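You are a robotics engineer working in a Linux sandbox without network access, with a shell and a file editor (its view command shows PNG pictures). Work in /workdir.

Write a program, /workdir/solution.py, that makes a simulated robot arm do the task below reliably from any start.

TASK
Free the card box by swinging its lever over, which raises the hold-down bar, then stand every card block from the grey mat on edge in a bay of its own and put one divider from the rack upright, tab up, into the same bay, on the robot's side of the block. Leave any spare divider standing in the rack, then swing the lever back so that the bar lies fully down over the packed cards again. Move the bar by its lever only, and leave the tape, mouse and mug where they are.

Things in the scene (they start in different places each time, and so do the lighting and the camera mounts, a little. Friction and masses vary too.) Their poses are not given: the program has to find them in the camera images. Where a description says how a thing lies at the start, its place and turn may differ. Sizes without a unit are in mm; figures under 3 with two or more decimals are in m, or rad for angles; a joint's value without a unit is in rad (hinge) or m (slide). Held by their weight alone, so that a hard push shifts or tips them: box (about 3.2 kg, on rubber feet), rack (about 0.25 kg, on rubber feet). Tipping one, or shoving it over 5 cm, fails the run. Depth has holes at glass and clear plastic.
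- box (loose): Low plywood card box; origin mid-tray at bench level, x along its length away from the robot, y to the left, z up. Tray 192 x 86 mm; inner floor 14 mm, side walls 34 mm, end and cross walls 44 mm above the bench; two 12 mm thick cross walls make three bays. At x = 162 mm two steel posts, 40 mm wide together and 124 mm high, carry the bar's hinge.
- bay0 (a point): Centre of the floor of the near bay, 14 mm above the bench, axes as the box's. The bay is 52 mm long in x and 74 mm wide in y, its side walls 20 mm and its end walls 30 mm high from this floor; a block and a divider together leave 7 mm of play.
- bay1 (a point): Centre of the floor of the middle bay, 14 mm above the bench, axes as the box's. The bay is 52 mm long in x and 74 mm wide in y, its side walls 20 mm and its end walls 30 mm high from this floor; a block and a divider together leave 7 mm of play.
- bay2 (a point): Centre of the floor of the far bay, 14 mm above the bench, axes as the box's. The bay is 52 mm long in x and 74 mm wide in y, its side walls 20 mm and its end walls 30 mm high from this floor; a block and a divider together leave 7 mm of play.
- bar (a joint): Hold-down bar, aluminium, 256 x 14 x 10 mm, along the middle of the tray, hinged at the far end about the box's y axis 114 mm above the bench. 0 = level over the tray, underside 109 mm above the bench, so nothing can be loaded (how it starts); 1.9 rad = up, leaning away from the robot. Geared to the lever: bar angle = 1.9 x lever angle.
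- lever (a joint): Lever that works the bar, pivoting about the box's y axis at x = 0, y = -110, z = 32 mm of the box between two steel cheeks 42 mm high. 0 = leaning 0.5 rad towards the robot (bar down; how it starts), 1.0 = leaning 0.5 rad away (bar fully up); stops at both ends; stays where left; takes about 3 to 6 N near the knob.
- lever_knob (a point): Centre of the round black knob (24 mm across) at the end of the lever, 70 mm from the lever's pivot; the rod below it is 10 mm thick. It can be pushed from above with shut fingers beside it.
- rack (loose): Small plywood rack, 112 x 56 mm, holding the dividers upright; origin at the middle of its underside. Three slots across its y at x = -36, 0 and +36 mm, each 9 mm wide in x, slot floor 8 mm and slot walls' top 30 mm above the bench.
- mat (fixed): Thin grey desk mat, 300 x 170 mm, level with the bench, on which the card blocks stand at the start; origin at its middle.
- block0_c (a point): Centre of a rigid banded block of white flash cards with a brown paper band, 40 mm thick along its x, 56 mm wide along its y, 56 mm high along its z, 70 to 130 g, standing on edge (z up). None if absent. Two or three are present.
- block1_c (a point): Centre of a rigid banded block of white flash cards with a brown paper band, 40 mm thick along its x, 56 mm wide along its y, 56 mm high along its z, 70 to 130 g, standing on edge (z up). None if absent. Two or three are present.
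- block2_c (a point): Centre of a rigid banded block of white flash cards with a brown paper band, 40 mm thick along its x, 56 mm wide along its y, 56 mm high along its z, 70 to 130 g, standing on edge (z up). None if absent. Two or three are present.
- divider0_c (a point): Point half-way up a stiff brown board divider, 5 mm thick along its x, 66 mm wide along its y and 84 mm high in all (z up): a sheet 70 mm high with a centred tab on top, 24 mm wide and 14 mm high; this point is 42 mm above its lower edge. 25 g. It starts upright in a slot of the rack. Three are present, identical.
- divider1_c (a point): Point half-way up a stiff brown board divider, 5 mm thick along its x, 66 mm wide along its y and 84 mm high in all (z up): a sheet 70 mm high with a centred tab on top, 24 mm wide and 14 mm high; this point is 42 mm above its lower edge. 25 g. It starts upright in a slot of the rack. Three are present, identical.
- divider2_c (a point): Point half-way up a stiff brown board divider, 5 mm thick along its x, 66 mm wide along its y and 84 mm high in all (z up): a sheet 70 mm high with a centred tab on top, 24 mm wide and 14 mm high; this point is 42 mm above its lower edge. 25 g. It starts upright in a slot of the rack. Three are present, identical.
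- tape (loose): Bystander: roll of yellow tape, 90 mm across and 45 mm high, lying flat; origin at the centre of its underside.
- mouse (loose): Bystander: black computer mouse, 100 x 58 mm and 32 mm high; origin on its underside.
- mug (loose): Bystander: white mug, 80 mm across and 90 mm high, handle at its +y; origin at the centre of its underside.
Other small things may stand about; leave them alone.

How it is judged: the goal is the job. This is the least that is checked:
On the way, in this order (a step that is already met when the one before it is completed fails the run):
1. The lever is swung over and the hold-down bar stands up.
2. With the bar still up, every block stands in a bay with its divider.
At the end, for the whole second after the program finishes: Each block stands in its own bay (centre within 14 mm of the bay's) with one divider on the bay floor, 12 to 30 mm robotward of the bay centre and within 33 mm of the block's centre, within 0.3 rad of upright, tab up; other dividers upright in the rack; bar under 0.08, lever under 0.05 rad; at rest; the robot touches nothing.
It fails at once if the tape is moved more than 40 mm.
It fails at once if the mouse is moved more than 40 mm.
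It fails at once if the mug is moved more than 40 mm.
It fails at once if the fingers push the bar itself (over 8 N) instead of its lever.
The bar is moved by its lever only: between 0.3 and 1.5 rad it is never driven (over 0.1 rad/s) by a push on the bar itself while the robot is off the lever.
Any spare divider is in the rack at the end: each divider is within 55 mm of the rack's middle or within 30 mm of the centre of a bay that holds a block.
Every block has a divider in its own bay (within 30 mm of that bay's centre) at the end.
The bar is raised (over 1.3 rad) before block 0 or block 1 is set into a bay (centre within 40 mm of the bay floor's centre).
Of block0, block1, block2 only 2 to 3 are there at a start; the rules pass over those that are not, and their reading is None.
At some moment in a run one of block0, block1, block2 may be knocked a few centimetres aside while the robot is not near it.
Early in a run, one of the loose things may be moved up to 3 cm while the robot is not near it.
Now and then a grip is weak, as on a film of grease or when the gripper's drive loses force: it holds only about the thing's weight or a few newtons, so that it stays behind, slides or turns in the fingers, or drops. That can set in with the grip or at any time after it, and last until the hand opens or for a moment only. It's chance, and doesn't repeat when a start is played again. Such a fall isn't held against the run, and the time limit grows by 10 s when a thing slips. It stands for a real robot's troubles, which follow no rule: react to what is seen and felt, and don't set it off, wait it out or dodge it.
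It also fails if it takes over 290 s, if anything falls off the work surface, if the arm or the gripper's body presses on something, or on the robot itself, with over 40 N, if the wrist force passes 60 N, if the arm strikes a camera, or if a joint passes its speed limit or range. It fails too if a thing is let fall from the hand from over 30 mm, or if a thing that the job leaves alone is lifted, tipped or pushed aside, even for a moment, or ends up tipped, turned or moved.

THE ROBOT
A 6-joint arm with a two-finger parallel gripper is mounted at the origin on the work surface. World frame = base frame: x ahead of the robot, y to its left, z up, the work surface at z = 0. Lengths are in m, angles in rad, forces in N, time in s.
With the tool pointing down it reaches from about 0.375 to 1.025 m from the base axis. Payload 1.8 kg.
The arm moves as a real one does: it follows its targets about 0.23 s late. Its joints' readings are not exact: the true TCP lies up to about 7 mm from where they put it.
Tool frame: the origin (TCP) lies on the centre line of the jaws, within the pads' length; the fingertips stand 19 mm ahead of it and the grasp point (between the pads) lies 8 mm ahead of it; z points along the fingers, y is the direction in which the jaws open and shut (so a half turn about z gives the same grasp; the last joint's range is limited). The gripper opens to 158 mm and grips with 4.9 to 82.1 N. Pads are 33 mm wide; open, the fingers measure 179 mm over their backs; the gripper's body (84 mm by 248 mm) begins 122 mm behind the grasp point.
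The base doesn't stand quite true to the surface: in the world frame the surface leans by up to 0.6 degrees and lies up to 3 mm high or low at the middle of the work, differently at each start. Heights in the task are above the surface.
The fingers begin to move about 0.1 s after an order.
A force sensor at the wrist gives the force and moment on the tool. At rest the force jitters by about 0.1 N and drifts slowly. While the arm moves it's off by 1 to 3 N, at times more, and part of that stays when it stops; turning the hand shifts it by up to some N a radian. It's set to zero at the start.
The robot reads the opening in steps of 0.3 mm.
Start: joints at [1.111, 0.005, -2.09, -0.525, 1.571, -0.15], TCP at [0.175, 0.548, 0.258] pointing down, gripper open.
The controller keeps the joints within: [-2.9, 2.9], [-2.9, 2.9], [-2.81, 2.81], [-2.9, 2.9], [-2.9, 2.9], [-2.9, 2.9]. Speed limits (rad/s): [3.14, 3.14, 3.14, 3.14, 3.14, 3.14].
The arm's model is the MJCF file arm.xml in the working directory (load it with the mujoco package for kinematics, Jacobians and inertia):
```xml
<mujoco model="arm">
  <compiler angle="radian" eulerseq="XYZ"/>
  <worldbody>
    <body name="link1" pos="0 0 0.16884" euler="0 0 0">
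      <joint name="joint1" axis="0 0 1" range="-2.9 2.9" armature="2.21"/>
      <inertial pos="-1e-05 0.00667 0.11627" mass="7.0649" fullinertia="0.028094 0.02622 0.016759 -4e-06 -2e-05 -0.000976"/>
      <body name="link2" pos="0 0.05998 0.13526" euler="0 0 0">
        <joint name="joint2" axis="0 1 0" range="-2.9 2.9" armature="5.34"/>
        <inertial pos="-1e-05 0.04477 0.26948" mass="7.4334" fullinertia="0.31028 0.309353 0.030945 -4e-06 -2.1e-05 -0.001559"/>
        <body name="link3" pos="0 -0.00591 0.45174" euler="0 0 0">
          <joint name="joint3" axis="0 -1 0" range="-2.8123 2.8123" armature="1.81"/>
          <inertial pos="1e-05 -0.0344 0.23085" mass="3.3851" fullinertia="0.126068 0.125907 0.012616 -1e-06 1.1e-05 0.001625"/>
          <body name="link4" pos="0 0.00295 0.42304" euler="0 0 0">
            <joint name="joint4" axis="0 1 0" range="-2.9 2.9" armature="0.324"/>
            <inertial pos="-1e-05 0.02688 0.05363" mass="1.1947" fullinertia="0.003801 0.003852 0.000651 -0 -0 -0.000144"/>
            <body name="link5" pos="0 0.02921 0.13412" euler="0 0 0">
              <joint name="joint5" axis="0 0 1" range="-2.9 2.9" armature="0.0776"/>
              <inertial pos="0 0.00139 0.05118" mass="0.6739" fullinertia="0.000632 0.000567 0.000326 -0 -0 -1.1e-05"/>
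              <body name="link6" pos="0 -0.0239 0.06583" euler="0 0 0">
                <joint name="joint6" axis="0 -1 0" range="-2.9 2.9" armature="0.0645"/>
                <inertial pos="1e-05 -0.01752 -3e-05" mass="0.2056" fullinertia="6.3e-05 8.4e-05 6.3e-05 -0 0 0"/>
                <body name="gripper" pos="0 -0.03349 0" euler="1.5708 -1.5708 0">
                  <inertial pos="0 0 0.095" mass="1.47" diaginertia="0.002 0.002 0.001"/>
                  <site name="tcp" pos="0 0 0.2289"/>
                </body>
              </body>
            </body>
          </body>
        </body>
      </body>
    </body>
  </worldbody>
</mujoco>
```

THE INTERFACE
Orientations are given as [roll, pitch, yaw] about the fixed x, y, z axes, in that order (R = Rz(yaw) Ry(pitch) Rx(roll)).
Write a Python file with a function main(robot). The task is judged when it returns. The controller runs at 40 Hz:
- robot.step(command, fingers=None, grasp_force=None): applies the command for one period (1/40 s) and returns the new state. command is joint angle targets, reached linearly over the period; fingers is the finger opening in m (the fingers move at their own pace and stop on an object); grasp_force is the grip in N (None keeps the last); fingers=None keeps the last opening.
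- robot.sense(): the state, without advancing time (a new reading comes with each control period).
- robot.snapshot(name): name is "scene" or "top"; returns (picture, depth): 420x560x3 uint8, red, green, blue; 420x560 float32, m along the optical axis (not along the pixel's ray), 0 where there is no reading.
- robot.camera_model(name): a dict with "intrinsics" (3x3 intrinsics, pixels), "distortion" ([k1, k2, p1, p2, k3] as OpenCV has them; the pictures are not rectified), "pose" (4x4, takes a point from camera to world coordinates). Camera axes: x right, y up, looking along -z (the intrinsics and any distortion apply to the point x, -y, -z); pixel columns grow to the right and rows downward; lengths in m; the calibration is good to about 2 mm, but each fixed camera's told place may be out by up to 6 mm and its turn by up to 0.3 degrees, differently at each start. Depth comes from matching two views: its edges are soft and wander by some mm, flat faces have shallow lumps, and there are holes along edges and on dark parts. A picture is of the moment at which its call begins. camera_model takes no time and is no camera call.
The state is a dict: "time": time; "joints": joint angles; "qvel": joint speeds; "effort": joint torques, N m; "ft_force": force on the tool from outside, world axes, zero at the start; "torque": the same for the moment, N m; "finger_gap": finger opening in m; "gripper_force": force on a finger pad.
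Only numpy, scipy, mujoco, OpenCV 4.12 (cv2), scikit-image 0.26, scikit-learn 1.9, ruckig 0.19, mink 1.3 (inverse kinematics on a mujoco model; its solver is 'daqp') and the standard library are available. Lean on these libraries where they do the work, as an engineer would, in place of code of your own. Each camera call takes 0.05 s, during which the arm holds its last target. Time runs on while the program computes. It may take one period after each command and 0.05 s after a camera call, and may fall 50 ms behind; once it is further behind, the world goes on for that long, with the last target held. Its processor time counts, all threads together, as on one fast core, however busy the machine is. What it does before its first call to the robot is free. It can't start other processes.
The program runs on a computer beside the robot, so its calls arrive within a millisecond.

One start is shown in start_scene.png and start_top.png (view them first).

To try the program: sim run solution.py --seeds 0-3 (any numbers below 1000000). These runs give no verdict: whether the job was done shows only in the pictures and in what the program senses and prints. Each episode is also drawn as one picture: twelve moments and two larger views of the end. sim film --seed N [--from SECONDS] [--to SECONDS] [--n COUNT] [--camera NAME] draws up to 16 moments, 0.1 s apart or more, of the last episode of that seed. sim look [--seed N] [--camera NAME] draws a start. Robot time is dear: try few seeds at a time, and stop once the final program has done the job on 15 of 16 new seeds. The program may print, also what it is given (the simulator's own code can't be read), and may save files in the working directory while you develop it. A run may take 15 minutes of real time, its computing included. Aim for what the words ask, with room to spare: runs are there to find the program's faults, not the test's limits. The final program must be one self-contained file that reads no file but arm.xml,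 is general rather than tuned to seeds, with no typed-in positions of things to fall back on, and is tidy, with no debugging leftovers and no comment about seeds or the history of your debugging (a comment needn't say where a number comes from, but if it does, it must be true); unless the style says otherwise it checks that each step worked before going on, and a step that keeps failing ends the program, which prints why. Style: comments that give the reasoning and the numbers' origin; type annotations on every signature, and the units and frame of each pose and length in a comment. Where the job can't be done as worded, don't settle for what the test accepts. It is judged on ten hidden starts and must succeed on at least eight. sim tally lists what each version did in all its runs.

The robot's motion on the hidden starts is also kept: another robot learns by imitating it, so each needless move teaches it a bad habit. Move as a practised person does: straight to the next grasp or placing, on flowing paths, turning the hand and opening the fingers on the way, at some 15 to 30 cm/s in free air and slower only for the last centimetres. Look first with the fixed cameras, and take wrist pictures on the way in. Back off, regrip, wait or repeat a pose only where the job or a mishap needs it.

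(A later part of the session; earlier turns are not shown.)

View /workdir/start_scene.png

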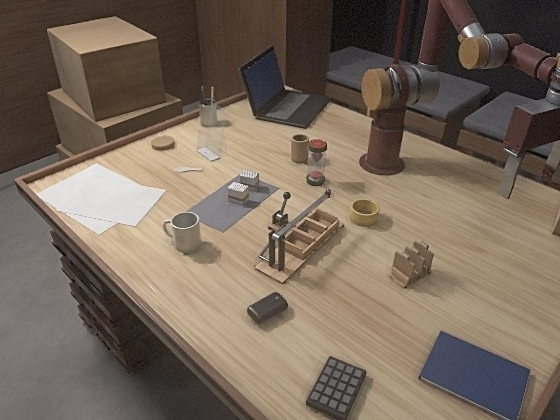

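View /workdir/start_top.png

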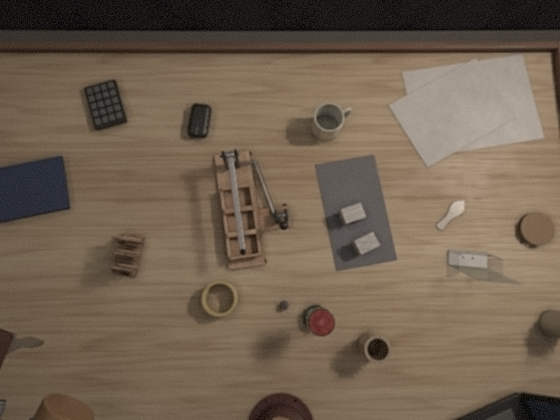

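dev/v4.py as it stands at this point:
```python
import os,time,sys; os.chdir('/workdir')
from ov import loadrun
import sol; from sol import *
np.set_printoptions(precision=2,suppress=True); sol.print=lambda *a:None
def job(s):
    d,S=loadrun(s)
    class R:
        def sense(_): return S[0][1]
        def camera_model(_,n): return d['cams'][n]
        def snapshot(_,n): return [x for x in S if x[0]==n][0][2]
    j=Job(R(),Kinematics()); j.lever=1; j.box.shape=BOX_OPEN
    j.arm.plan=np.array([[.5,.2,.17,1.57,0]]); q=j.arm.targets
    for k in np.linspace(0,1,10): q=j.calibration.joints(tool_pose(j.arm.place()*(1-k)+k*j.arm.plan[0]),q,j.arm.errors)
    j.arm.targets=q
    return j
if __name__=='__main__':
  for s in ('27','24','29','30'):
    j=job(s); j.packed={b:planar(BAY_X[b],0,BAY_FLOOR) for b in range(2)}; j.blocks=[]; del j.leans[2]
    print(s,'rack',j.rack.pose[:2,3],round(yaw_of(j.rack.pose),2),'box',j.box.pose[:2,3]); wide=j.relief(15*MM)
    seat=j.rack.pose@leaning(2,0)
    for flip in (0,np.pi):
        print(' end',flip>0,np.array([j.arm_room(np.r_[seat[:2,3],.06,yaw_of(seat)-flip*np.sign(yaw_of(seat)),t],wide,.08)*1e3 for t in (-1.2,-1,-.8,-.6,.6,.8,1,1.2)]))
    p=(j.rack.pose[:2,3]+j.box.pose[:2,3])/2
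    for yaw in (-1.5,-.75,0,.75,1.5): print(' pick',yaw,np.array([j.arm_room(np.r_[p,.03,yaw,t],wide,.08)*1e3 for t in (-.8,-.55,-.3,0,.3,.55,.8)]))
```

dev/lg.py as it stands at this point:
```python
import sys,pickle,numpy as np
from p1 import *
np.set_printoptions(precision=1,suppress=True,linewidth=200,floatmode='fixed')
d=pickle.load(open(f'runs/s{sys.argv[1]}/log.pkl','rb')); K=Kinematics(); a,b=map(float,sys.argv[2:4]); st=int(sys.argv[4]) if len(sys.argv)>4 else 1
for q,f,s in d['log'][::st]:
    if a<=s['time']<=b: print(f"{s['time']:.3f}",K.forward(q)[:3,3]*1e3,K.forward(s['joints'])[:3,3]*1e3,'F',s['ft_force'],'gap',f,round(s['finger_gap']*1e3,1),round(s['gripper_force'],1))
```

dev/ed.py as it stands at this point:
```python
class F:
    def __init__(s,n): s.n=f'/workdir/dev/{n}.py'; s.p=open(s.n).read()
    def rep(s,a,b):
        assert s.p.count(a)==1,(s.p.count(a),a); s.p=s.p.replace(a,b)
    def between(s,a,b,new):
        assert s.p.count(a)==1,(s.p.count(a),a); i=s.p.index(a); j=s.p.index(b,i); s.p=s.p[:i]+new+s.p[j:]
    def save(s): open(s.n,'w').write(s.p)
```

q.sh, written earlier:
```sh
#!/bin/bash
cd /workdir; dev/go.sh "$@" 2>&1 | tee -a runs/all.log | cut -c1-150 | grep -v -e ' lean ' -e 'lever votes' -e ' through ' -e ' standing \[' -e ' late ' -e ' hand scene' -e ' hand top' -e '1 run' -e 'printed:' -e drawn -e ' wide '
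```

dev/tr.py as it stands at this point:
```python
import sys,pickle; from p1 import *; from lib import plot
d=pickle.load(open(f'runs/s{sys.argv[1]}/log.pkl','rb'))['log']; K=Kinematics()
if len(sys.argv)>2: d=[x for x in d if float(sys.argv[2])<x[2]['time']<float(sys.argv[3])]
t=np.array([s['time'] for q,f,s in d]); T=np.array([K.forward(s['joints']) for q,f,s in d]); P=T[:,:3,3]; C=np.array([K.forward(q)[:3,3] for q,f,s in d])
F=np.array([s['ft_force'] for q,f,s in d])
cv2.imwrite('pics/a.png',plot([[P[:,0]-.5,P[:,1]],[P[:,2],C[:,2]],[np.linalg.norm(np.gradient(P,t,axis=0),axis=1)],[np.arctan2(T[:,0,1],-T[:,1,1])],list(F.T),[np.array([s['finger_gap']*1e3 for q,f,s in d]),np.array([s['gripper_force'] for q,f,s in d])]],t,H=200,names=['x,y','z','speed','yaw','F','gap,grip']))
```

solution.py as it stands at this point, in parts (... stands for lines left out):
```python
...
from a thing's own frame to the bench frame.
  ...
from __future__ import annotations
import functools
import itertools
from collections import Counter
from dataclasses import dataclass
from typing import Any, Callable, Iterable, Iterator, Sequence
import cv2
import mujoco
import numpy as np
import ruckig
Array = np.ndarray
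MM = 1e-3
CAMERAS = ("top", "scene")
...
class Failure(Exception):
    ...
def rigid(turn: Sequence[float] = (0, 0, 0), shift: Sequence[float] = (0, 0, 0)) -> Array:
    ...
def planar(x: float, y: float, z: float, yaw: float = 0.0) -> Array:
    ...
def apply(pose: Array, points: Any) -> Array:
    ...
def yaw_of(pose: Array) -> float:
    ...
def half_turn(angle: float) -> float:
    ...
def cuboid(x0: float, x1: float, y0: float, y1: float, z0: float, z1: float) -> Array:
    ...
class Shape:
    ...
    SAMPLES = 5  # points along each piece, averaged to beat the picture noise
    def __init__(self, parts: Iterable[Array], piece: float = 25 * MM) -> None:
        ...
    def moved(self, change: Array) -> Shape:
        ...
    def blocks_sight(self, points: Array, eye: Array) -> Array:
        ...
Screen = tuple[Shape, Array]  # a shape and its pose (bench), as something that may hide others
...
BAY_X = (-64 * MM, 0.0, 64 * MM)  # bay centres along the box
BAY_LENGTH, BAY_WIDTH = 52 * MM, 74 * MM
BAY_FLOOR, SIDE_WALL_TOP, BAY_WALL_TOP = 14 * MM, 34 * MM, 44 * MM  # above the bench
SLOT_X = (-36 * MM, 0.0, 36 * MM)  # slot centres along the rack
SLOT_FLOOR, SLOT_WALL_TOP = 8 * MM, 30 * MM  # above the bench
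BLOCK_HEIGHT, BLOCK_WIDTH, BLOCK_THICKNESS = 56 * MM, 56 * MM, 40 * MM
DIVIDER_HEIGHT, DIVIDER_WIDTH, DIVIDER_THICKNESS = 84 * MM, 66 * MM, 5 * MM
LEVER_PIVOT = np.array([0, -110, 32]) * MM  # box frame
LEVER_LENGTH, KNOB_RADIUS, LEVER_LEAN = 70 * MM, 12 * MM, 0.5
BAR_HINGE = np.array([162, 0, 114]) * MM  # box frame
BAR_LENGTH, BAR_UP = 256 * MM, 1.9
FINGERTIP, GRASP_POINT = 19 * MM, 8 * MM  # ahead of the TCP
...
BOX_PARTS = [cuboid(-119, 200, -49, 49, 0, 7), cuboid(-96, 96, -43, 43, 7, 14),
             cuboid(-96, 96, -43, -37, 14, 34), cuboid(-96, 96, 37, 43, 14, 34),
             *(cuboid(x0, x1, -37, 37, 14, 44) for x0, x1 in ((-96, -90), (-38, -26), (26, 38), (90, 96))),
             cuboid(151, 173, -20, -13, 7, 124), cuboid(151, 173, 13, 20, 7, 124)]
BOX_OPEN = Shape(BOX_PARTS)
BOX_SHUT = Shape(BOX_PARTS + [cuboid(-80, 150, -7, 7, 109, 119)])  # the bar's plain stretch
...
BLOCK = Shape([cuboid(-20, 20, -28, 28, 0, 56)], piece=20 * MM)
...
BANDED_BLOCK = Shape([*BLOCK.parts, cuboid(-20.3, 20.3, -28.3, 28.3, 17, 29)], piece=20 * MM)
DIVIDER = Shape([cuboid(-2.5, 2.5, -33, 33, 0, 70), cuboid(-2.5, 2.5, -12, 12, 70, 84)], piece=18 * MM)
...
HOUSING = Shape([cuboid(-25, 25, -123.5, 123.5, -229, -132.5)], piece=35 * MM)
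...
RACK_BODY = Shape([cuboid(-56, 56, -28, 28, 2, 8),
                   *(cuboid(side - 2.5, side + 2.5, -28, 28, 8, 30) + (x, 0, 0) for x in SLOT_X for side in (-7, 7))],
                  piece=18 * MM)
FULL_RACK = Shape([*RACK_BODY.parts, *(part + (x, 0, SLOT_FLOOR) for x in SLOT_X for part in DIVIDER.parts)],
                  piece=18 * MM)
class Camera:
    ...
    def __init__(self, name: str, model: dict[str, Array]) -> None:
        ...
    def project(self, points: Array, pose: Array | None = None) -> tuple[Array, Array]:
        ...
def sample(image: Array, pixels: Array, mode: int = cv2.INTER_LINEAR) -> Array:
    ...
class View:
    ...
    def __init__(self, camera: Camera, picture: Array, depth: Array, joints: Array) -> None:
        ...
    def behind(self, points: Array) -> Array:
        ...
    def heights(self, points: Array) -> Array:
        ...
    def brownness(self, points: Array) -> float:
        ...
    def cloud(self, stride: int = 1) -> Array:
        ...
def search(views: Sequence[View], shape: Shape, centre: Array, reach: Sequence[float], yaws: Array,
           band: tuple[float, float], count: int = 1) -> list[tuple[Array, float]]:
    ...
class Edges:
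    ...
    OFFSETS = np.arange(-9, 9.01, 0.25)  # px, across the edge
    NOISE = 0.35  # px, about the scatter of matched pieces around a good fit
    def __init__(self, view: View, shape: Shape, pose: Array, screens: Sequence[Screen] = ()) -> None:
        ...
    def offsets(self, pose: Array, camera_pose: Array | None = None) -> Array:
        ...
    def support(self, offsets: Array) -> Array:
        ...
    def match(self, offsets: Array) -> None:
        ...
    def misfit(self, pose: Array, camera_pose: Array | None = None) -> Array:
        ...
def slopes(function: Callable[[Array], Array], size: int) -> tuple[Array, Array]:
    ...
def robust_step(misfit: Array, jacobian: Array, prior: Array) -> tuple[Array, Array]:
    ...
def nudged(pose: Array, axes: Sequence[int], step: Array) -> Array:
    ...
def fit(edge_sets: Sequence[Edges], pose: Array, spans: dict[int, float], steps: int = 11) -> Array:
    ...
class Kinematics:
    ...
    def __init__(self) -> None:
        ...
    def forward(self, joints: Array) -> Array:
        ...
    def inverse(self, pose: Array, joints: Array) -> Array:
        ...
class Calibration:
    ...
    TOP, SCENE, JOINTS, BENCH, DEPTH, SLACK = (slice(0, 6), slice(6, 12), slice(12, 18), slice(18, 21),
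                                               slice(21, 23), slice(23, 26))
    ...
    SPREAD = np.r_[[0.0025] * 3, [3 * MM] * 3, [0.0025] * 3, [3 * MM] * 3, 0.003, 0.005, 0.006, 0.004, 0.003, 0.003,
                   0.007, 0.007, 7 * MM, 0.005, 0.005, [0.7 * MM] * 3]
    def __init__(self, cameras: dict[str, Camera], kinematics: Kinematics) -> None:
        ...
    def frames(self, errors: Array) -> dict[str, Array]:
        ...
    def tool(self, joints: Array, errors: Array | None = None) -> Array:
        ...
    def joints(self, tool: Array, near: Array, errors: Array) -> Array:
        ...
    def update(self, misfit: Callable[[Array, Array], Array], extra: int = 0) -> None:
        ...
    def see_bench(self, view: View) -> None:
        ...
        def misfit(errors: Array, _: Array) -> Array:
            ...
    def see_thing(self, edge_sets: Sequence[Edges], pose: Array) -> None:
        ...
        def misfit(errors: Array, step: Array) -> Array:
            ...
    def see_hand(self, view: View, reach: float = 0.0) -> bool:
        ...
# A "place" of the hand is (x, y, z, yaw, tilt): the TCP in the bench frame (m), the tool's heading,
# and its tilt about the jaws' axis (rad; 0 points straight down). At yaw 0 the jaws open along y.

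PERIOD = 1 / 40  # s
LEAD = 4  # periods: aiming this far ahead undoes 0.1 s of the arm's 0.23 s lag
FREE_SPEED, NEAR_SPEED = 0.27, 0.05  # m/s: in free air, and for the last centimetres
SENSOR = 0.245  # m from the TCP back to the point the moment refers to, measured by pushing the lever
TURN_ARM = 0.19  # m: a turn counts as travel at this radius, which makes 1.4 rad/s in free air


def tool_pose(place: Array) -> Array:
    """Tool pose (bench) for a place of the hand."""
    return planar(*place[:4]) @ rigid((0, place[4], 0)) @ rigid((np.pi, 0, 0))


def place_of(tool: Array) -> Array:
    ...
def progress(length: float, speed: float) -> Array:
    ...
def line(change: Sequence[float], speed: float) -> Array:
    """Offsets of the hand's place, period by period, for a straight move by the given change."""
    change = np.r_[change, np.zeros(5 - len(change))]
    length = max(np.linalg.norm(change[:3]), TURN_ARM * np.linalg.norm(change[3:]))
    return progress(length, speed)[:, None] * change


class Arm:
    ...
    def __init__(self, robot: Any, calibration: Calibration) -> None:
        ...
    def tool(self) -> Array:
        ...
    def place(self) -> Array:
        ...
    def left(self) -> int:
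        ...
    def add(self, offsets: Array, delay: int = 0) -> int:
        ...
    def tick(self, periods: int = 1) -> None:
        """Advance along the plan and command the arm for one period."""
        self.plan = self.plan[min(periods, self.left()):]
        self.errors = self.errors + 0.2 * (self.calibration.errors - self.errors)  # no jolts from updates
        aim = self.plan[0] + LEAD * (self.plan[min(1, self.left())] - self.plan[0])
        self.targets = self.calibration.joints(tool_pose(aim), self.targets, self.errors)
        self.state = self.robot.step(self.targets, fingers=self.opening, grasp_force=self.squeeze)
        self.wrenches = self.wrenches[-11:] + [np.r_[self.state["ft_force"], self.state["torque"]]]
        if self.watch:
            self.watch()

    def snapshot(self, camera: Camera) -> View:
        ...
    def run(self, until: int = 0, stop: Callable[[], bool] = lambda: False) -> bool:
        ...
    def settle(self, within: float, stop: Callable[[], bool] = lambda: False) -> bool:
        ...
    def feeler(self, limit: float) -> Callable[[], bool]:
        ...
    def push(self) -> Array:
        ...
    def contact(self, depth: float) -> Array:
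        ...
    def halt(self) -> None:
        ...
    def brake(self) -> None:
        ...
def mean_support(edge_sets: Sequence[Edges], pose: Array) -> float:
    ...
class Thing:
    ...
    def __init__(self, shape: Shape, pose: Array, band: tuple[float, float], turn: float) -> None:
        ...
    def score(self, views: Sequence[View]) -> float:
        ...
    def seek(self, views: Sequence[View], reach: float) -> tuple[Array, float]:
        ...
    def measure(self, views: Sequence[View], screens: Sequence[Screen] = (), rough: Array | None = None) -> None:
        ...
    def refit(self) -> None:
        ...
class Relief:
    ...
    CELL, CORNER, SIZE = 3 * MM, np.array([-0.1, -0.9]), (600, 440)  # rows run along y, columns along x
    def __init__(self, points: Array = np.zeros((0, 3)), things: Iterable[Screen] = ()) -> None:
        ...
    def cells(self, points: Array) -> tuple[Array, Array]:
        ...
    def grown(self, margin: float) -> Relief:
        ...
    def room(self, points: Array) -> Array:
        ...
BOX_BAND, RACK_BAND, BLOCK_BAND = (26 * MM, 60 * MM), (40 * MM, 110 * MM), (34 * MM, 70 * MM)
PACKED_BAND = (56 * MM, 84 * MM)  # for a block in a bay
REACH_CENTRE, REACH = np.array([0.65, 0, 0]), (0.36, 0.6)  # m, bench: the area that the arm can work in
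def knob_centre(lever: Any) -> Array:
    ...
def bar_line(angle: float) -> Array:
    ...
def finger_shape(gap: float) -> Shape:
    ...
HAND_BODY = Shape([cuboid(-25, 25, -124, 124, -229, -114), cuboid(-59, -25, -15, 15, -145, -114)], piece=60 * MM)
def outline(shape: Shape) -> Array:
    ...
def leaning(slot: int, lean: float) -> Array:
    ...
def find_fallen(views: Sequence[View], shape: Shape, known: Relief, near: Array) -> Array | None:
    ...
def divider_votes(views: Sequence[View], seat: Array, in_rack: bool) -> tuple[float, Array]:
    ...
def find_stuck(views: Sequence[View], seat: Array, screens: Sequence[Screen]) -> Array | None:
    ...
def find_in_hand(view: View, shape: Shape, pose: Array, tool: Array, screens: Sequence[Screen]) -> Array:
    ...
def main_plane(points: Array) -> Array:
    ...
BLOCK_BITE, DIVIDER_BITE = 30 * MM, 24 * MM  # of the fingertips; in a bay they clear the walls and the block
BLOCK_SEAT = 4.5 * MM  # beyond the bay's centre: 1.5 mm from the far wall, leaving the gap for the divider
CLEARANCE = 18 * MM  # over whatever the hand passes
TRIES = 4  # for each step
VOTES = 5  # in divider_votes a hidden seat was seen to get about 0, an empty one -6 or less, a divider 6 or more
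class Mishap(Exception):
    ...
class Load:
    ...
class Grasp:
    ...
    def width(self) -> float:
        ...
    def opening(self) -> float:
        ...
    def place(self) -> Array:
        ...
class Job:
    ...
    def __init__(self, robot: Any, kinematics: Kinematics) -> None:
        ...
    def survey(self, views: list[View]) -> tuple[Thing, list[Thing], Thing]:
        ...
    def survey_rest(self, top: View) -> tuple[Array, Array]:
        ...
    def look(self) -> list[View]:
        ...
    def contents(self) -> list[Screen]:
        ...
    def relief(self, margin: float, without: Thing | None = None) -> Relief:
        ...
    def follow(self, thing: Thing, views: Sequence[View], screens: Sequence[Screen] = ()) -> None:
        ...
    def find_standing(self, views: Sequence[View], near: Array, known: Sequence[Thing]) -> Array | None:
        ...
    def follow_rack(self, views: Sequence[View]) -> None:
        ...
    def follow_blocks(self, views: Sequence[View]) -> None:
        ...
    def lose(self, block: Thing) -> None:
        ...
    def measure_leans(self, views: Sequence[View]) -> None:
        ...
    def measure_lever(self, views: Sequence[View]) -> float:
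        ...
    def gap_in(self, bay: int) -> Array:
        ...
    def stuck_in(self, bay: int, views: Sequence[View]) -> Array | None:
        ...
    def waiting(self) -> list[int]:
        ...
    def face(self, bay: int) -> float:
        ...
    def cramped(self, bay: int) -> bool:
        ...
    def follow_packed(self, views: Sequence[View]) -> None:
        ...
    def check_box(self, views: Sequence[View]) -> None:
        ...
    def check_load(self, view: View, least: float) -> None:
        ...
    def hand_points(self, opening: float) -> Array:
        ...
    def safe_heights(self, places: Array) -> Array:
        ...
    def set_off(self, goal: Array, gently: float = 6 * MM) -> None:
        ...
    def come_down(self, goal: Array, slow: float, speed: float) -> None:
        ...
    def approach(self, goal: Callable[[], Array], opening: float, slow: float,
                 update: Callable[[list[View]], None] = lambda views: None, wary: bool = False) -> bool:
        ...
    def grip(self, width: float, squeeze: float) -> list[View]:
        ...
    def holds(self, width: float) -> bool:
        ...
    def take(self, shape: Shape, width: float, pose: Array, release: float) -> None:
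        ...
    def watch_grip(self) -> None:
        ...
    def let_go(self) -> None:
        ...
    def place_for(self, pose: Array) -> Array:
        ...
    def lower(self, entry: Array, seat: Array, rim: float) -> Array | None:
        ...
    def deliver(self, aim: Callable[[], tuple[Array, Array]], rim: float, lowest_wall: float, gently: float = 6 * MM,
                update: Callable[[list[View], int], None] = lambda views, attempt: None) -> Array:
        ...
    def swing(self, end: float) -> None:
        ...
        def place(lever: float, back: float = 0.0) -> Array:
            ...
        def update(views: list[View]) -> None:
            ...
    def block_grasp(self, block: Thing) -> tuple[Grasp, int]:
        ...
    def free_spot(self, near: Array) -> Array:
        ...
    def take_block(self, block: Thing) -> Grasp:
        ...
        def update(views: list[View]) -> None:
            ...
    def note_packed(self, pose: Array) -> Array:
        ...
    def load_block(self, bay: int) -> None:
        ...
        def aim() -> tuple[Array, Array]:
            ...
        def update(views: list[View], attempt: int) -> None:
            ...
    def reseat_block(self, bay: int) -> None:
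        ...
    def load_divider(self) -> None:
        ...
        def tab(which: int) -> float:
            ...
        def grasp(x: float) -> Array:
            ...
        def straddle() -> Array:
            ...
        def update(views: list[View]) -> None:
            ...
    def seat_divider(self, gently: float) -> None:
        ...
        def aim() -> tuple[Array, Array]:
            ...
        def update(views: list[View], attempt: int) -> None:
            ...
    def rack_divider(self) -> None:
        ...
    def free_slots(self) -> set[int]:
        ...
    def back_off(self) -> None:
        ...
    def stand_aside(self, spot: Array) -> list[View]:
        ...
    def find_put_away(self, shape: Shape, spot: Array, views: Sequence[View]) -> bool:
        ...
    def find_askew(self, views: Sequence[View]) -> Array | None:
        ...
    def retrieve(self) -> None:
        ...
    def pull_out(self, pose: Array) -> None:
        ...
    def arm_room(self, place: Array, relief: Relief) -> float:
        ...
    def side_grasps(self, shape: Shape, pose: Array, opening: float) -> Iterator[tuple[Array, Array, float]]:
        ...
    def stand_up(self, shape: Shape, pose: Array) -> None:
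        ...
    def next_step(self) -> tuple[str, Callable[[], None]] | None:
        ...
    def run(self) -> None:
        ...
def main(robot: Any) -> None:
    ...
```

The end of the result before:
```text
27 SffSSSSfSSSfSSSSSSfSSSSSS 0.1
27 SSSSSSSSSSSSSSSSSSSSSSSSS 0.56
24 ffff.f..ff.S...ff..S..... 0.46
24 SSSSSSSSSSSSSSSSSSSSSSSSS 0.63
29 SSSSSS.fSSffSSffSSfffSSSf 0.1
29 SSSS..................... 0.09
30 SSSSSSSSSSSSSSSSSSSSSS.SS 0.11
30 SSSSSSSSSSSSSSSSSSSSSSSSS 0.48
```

```bash
cd /workdir/dev; cat > v6.py <<'E'
from v4 import *
rng=np.random.default_rng(0)
for s,shape in (('24',DIVIDER),('29',BLOCK)):
    j=job(s); j.packed={b:planar(BAY_X[b],0,BAY_FLOOR) for b in range(2)}; src=j.blocks[0].pose[:2,3]; j.blocks=[]; del j.leans[2]
    wide=j.relief(15*MM); print(j.box.pose[:2,3],[p[:2,3] for p in j.spots],[j.relief(30*MM).room(p[None,:3,3]) for p in j.spots])
    cv2.imwrite(f'pics/r{s}.png',cv2.resize(np.clip(j.relief(0).heights[130:470,80:360]*1800,0,255).astype(np.uint8),None,fx=3,fy=3,interpolation=0))
    n=0
    while n<6:
        k=rng.uniform(.2,.8); p=k*(j.rack.pose[:2,3] if shape is DIVIDER else src)+(1-k)*j.box.pose[:2,3]+rng.normal(0,.04,2)
        pose=planar(*p,.0025 if shape is DIVIDER else .02,rng.uniform(-3.14,3.14))@rigid((0,np.pi/2,0))@planar(0,0,-.035)
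        if j.relief(3*MM).room(apply(pose,outline(shape)))<-.002: continue
        n+=1; print(p,[(round(pl[3],1),round(pl[4],1),round(j.arm_room(pl,wide)*1e3)) for pl,l,c in j.side_grasps(shape,pose,.08)][:10].__repr__().replace('np.float64',''))
cv2.imwrite('pics/a.png',np.hstack([cv2.imread(f'pics/r{s}.png') for s in (24,29)]))
E
python v6.py
```

View /workdir/pics/a.png

```text
[ 0.55 -0.06] [array([0.55, 0.38]), array([0.46, 0.36])] [np.float64(0.0), np.float64(0.0)]
[ 0.62 -0.2 ] []
[ 0.44 -0.17] [((-0.2), (0.0), 63), ((-0.2), (0.3), 54), ((-0.2), (0.5), 39), ((-0.2), (0.8), -17), ((-0.2), (1.0), -38), ((2.9), (-0.0), -1000), ((2.9), (-0.3), -1000), ((2.9), (-0.5), -1000), ((2.9), (-0.8), -1000), ((2.9), (-1.0), -1000)]
[ 0.64 -0.18] [((-2.8), (0.0), 37), ((0.4), (-0.0), 37)]
[ 0.5  -0.21] []
[ 0.64 -0.19] [((0.2), (0.0), 38), ((0.2), (0.3), 7), ((0.2), (0.5), -146), ((0.2), (0.8), -149), ((-2.9), (-0.0), 69), ((-2.9), (-0.3), 7), ((-2.9), (-0.5), -146), ((-2.9), (-0.8), -1000)]
[ 0.65 -0.19] []
[0.5  0.01] [array([0.5, 0.2]), array([0.59, 0.2 ])] [np.float64(0.0), np.float64(0.0)]
[0.51 0.18] [((1.6), (0.0), 106), ((1.6), (0.3), 106), ((1.6), (0.5), 111), ((1.6), (0.8), 89), ((1.6), (1.0), 68), ((-1.5), (-0.0), 106), ((-1.5), (-0.3), 106), ((-1.5), (-0.5), 93), ((-1.5), (-0.8), 65), ((-1.5), (-1.0), 40)]
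[0.54 0.13] [((-0.6), (0.0), 72), ((-0.6), (0.3), 58), ((-0.6), (0.5), 42), ((-0.6), (0.8), -99), ((-0.6), (1.0), -147), ((2.5), (-0.0), 72), ((2.5), (-0.3), 58), ((2.5), (-0.5), 42), ((2.5), (-0.8), -1000), ((2.5), (-1.0), -1000)]
[0.51 0.16] [((0.6), (0.0), 98), ((0.6), (0.3), 128), ((0.6), (0.5), 111), ((0.6), (0.8), 89), ((0.6), (1.0), 68), ((-2.6), (-0.0), 98), ((-2.6), (-0.3), -1000), ((-2.6), (-0.5), -1000), ((-2.6), (-0.8), -1000), ((-2.6), (-1.0), -1000)]
[0.56 0.14] [((-0.5), (0.0), 72), ((-0.5), (0.3), 66), ((-0.5), (0.5), 13), ((-0.5), (0.8), -195), ((-0.5), (1.0), -234), ((2.6), (-0.0), 72), ((2.6), (-0.3), 66), ((2.6), (-0.5), 13), ((2.6), (-0.8), -1000), ((2.6), (-1.0), -1000)]
[0.51 0.09] [((-1.8), (0.0), 98), ((-1.8), (0.3), 58), ((-1.8), (0.5), 41), ((-1.8), (0.8), 22), ((-1.8), (1.0), 20), ((1.3), (-0.0), 72), ((1.3), (-0.3), 48), ((1.3), (-0.5), 23), ((1.3), (-0.8), -3), ((1.3), (-1.0), -6)]
[0.57 0.17] [((0.7), (0.0), 142), ((0.7), (0.3), 128), ((0.7), (0.5), 111), ((0.7), (0.8), 61), ((0.7), (1.0), 33), ((-2.4), (-0.0), 142), ((-2.4), (-0.3), 118), ((-2.4), (-0.5), -1000), ((-2.4), (-0.8), -1000), ((-2.4), (-1.0), -1000)]
```

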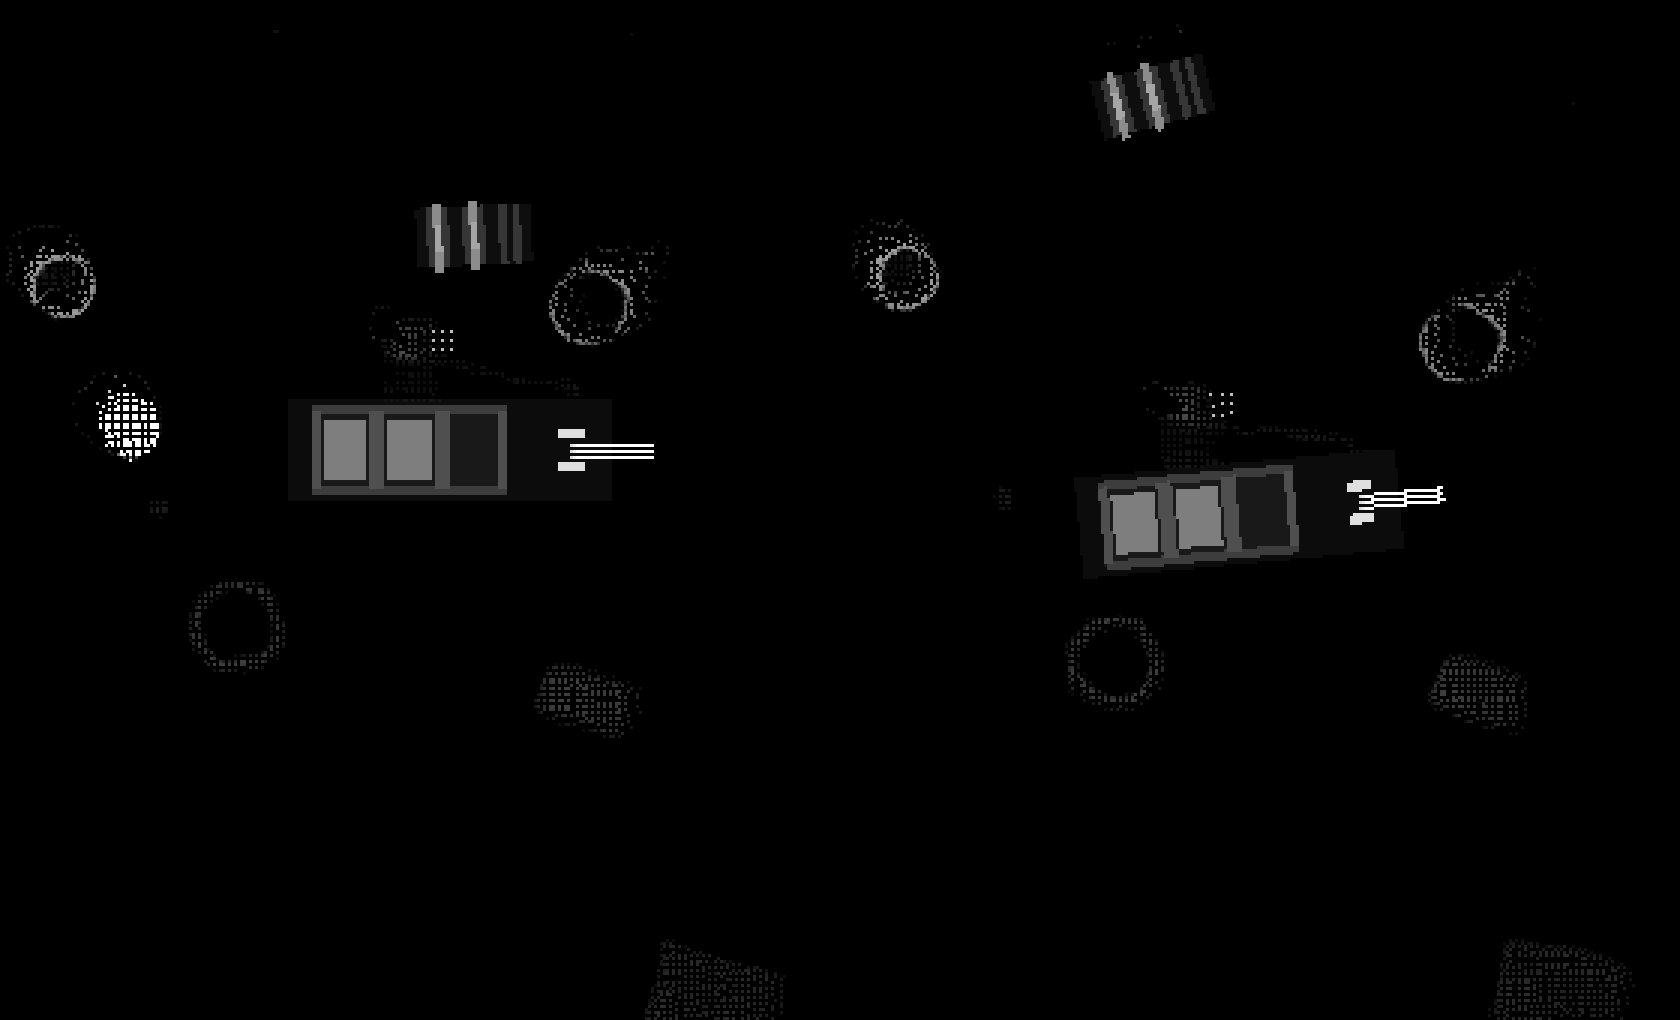

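```bash
cd /workdir; EXTRA=dev/x_drop.py dev/q.sh 27 | grep -v -e 'votes -' | tail -n +14
```

```text
     24.85 block in bay 1 [1.58 0.22] -0.004
     24.88 block in bay 0 [2.35 0.04] 0.001
     24.90 grip [-0.08 -0.48 79.06]
     26.62 INJECT
     26.93 While putting in divider 1: the load has slipped from the fingers.
     30.27 patch 504 [ 502.45 -199.23    4.38] [0. 0. 1.] 0.429
     30.27 stand up True 0.007 [ 0.49 -0.2   0.02 -0.06 -0.31] [ 0.57 -0.43  0.06 -0.28  1.26]
     33.09 touch [-0.18  0.35 -2.05  0.26 -0.28]
     33.32 grip [43.29  0.59 34.15]
```

```bash
cd /workdir; tail -45 runs/all.log | head -12 | cut -c1-200; grep -n 'seed 27:' runs/all.log | tail -1; tail -3 runs/all.log; python dev/lg.py 27 32.8 38 4
```

```text
seed 27 drawn, picture: /workdir/pics/film_50_27.png
1 run
seed 27: stopped at 34.84 s: joint 3 passed its speed limit (34.84 s, 0.84 s of it while the program computed)
  peaks (forces smoothed over 0.04 s; joint_speed as a share of its limit): {'wrist_N': 17.3, 'joint_speed': 1.12}
  printed:
      0.00 box 0.391 blocks [0.84 0.75 0.42]
      0.00 rack [(0.74, 0.2), (0.48, 0.19), (0.44, 0.19), (0.42, 0.02)]
      2.08 hand scene [-0.45 -1.21 -7.59]
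      2.17 hand top [1.29 1.19 1.08]
      2.27 shifted 11 [ 11.87 -25.46] -0.001 0.614 0.274
      3.85 late [-0.03  0.08  0.   -0.41  0.  ] [-1.53  4.26 56.5   0.51  3.26]
      6.50 lever short 1.327 [-7.64  1.47  7.36]
698:seed 27: stopped at 34.84 s: joint 3 passed its speed limit (34.84 s, 0.84 s of it while the program computed)
     33.32 grip [43.29  0.59 34.15]
seed 27 drawn, picture: /workdir/pics/film_51_27.png
1 run
Traceback (most recent call last):
  File "/workdir/dev/lg.py", line 4, in <module>
    d=pickle.load(open(f'runs/s{sys.argv[1]}/log.pkl','rb')); K=Kinematics(); a,b=map(float,sys.argv[2:4]); st=int(sys.argv[4]) if len(sys.argv)>4 else 1
                  ~~~~^^^^^^^^^^^^^^^^^^^^^^^^^^^^^^^^^^^^^
FileNotFoundError: [Errno 2] No such file or directory: 'runs/s27/log.pkl'
```

```bash
cd /workdir/dev; python - <<'E'
from ed import F
f=F('p2')
f.rep("""TURN_ARM = 0.19  # m: a turn counts as travel at this radius, which makes 1.4 rad/s in free air
""","""# m: turning and tilting count as travel at these radii. A turn gets 1.4 rad/s in free air; a
# tilt gets far less, as it swings the whole wrist about the TCP.
TURN_RADII = np.array([0.19, 0.5])
JOINT_SPEED = 2.4  # rad/s, about three quarters of the joints' limit
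""")
f.rep("TURN_ARM * np.linalg.norm(change[3:])","np.linalg.norm(TURN_RADII * change[3:])")
f.rep("""        self.targets = self.calibration.joints(tool_pose(aim), self.targets, self.errors)
""","""        step = self.calibration.joints(tool_pose(aim), self.targets, self.errors) - self.targets
        self.targets = self.targets + step / max(abs(step).max() / (JOINT_SPEED * PERIOD * periods), 1)
""")
f.save()
E
cd ..; EXTRA=dev/x_drop.py dev/q.sh 27 | grep -v -e 'votes -' | sed -n '1,2p;17,$p'
```

```text
seed 27: ran (82.63 s, 2.3 s of it while the program computed)
  peaks (forces smoothed over 0.04 s; joint_speed as a share of its limit): {'wrist_N': 55.33, 'joint_speed': 0.63}
     26.50 INJECT
     26.80 While putting in divider 1: the load has slipped from the fingers.
     30.15 patch 554 [ 502.29 -196.79    4.45] [0. 0. 1.] 0.427
     30.15 stand up True 0.007 [ 0.49 -0.19  0.02 -0.07 -0.31] [ 0.57 -0.43  0.06 -0.28  1.26]
     33.10 touch [-0.11  0.29 -1.98  0.29 -0.49]
     33.33 grip [43.11  0.66 34.34]
     38.45 lowered [-18.79   6.63   1.32] None
     41.85 votes 0.0 [  0. -36.   3.]
     44.50 patch 218 [ 736.65 -456.67    3.81] [0. 0. 1.] 0.352
     44.50 stand up False 0.021 [ 0.74 -0.45  0.02 -1.07  0.  ] [0.56 0.33 0.02 0.   0.  ]
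     48.68 touch [ 0.49 -0.88 -0.99 -0.09 -2.31]
     49.66 While picking up what was dropped: the fingers shut to 0 mm, not 66 mm.
     54.18 patch 311 [ 849.33 -431.37    3.56] [0. 0. 1.] 0.3
     54.18 patch 263 [ 733.85 -454.39    3.69] [0. 0. 1.] 0.346
     54.18 patch 251 [ 852.09 -584.68    3.86] [0. 0. 1.] 0.346
     54.18 stand up False 0.029 [ 0.74 -0.45  0.02 -1.07  0.  ] [0.56 0.33 0.02 0.   0.  ]
     58.80 touch [-0.09 -0.24 -1.26  1.39 -0.42]
     59.77 While picking up what was dropped: the fingers shut to 0 mm, not 66 mm.
     64.20 patch 406 [ 865.01 -565.25    3.76] [0. 0. 1.] 0.3
     64.20 patch 285 [ 850.72 -447.71    3.58] [0. 0. 1.] 0.3
     64.20 patch 248 [ 731.49 -436.28    3.67] [0. 0. 1.] 0.367
     64.20 stand up False 0.029 [ 0.74 -0.45  0.02 -1.08  0.  ] [ 0.56  0.33  0.02 -0.   -0.  ]
     68.78 touch [-0.06 -0.27 -1.11  1.88 -0.52]
     69.75 While picking up what was dropped: the fingers shut to 0 mm, not 66 mm.
     74.17 patch 202 [ 889.6  -534.14    3.73] [0. 0. 1.] 0.3
     74.17 patch 191 [ 857.57 -584.39    3.76] [0. 0. 1.] 0.3
     74.17 patch 185 [ 732.78 -428.21    3.67] [0. 0. 1.] 0.354
     74.17 stand up False 0.029 [ 0.74 -0.45  0.02 -1.08  0.  ] [ 0.56  0.33  0.02 -0.    0.  ]
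     78.83 touch [-0.06 -0.27 -1.16  1.93 -0.52]
     79.80 While picking up what was dropped: the fingers shut to 0 mm, not 66 mm.
     81.10 Stopped: picking up what was dropped failed 4 times.
    weak force: 24.70:6.8 26.70:0.0 49.11:2.9 79.25:1.5
```

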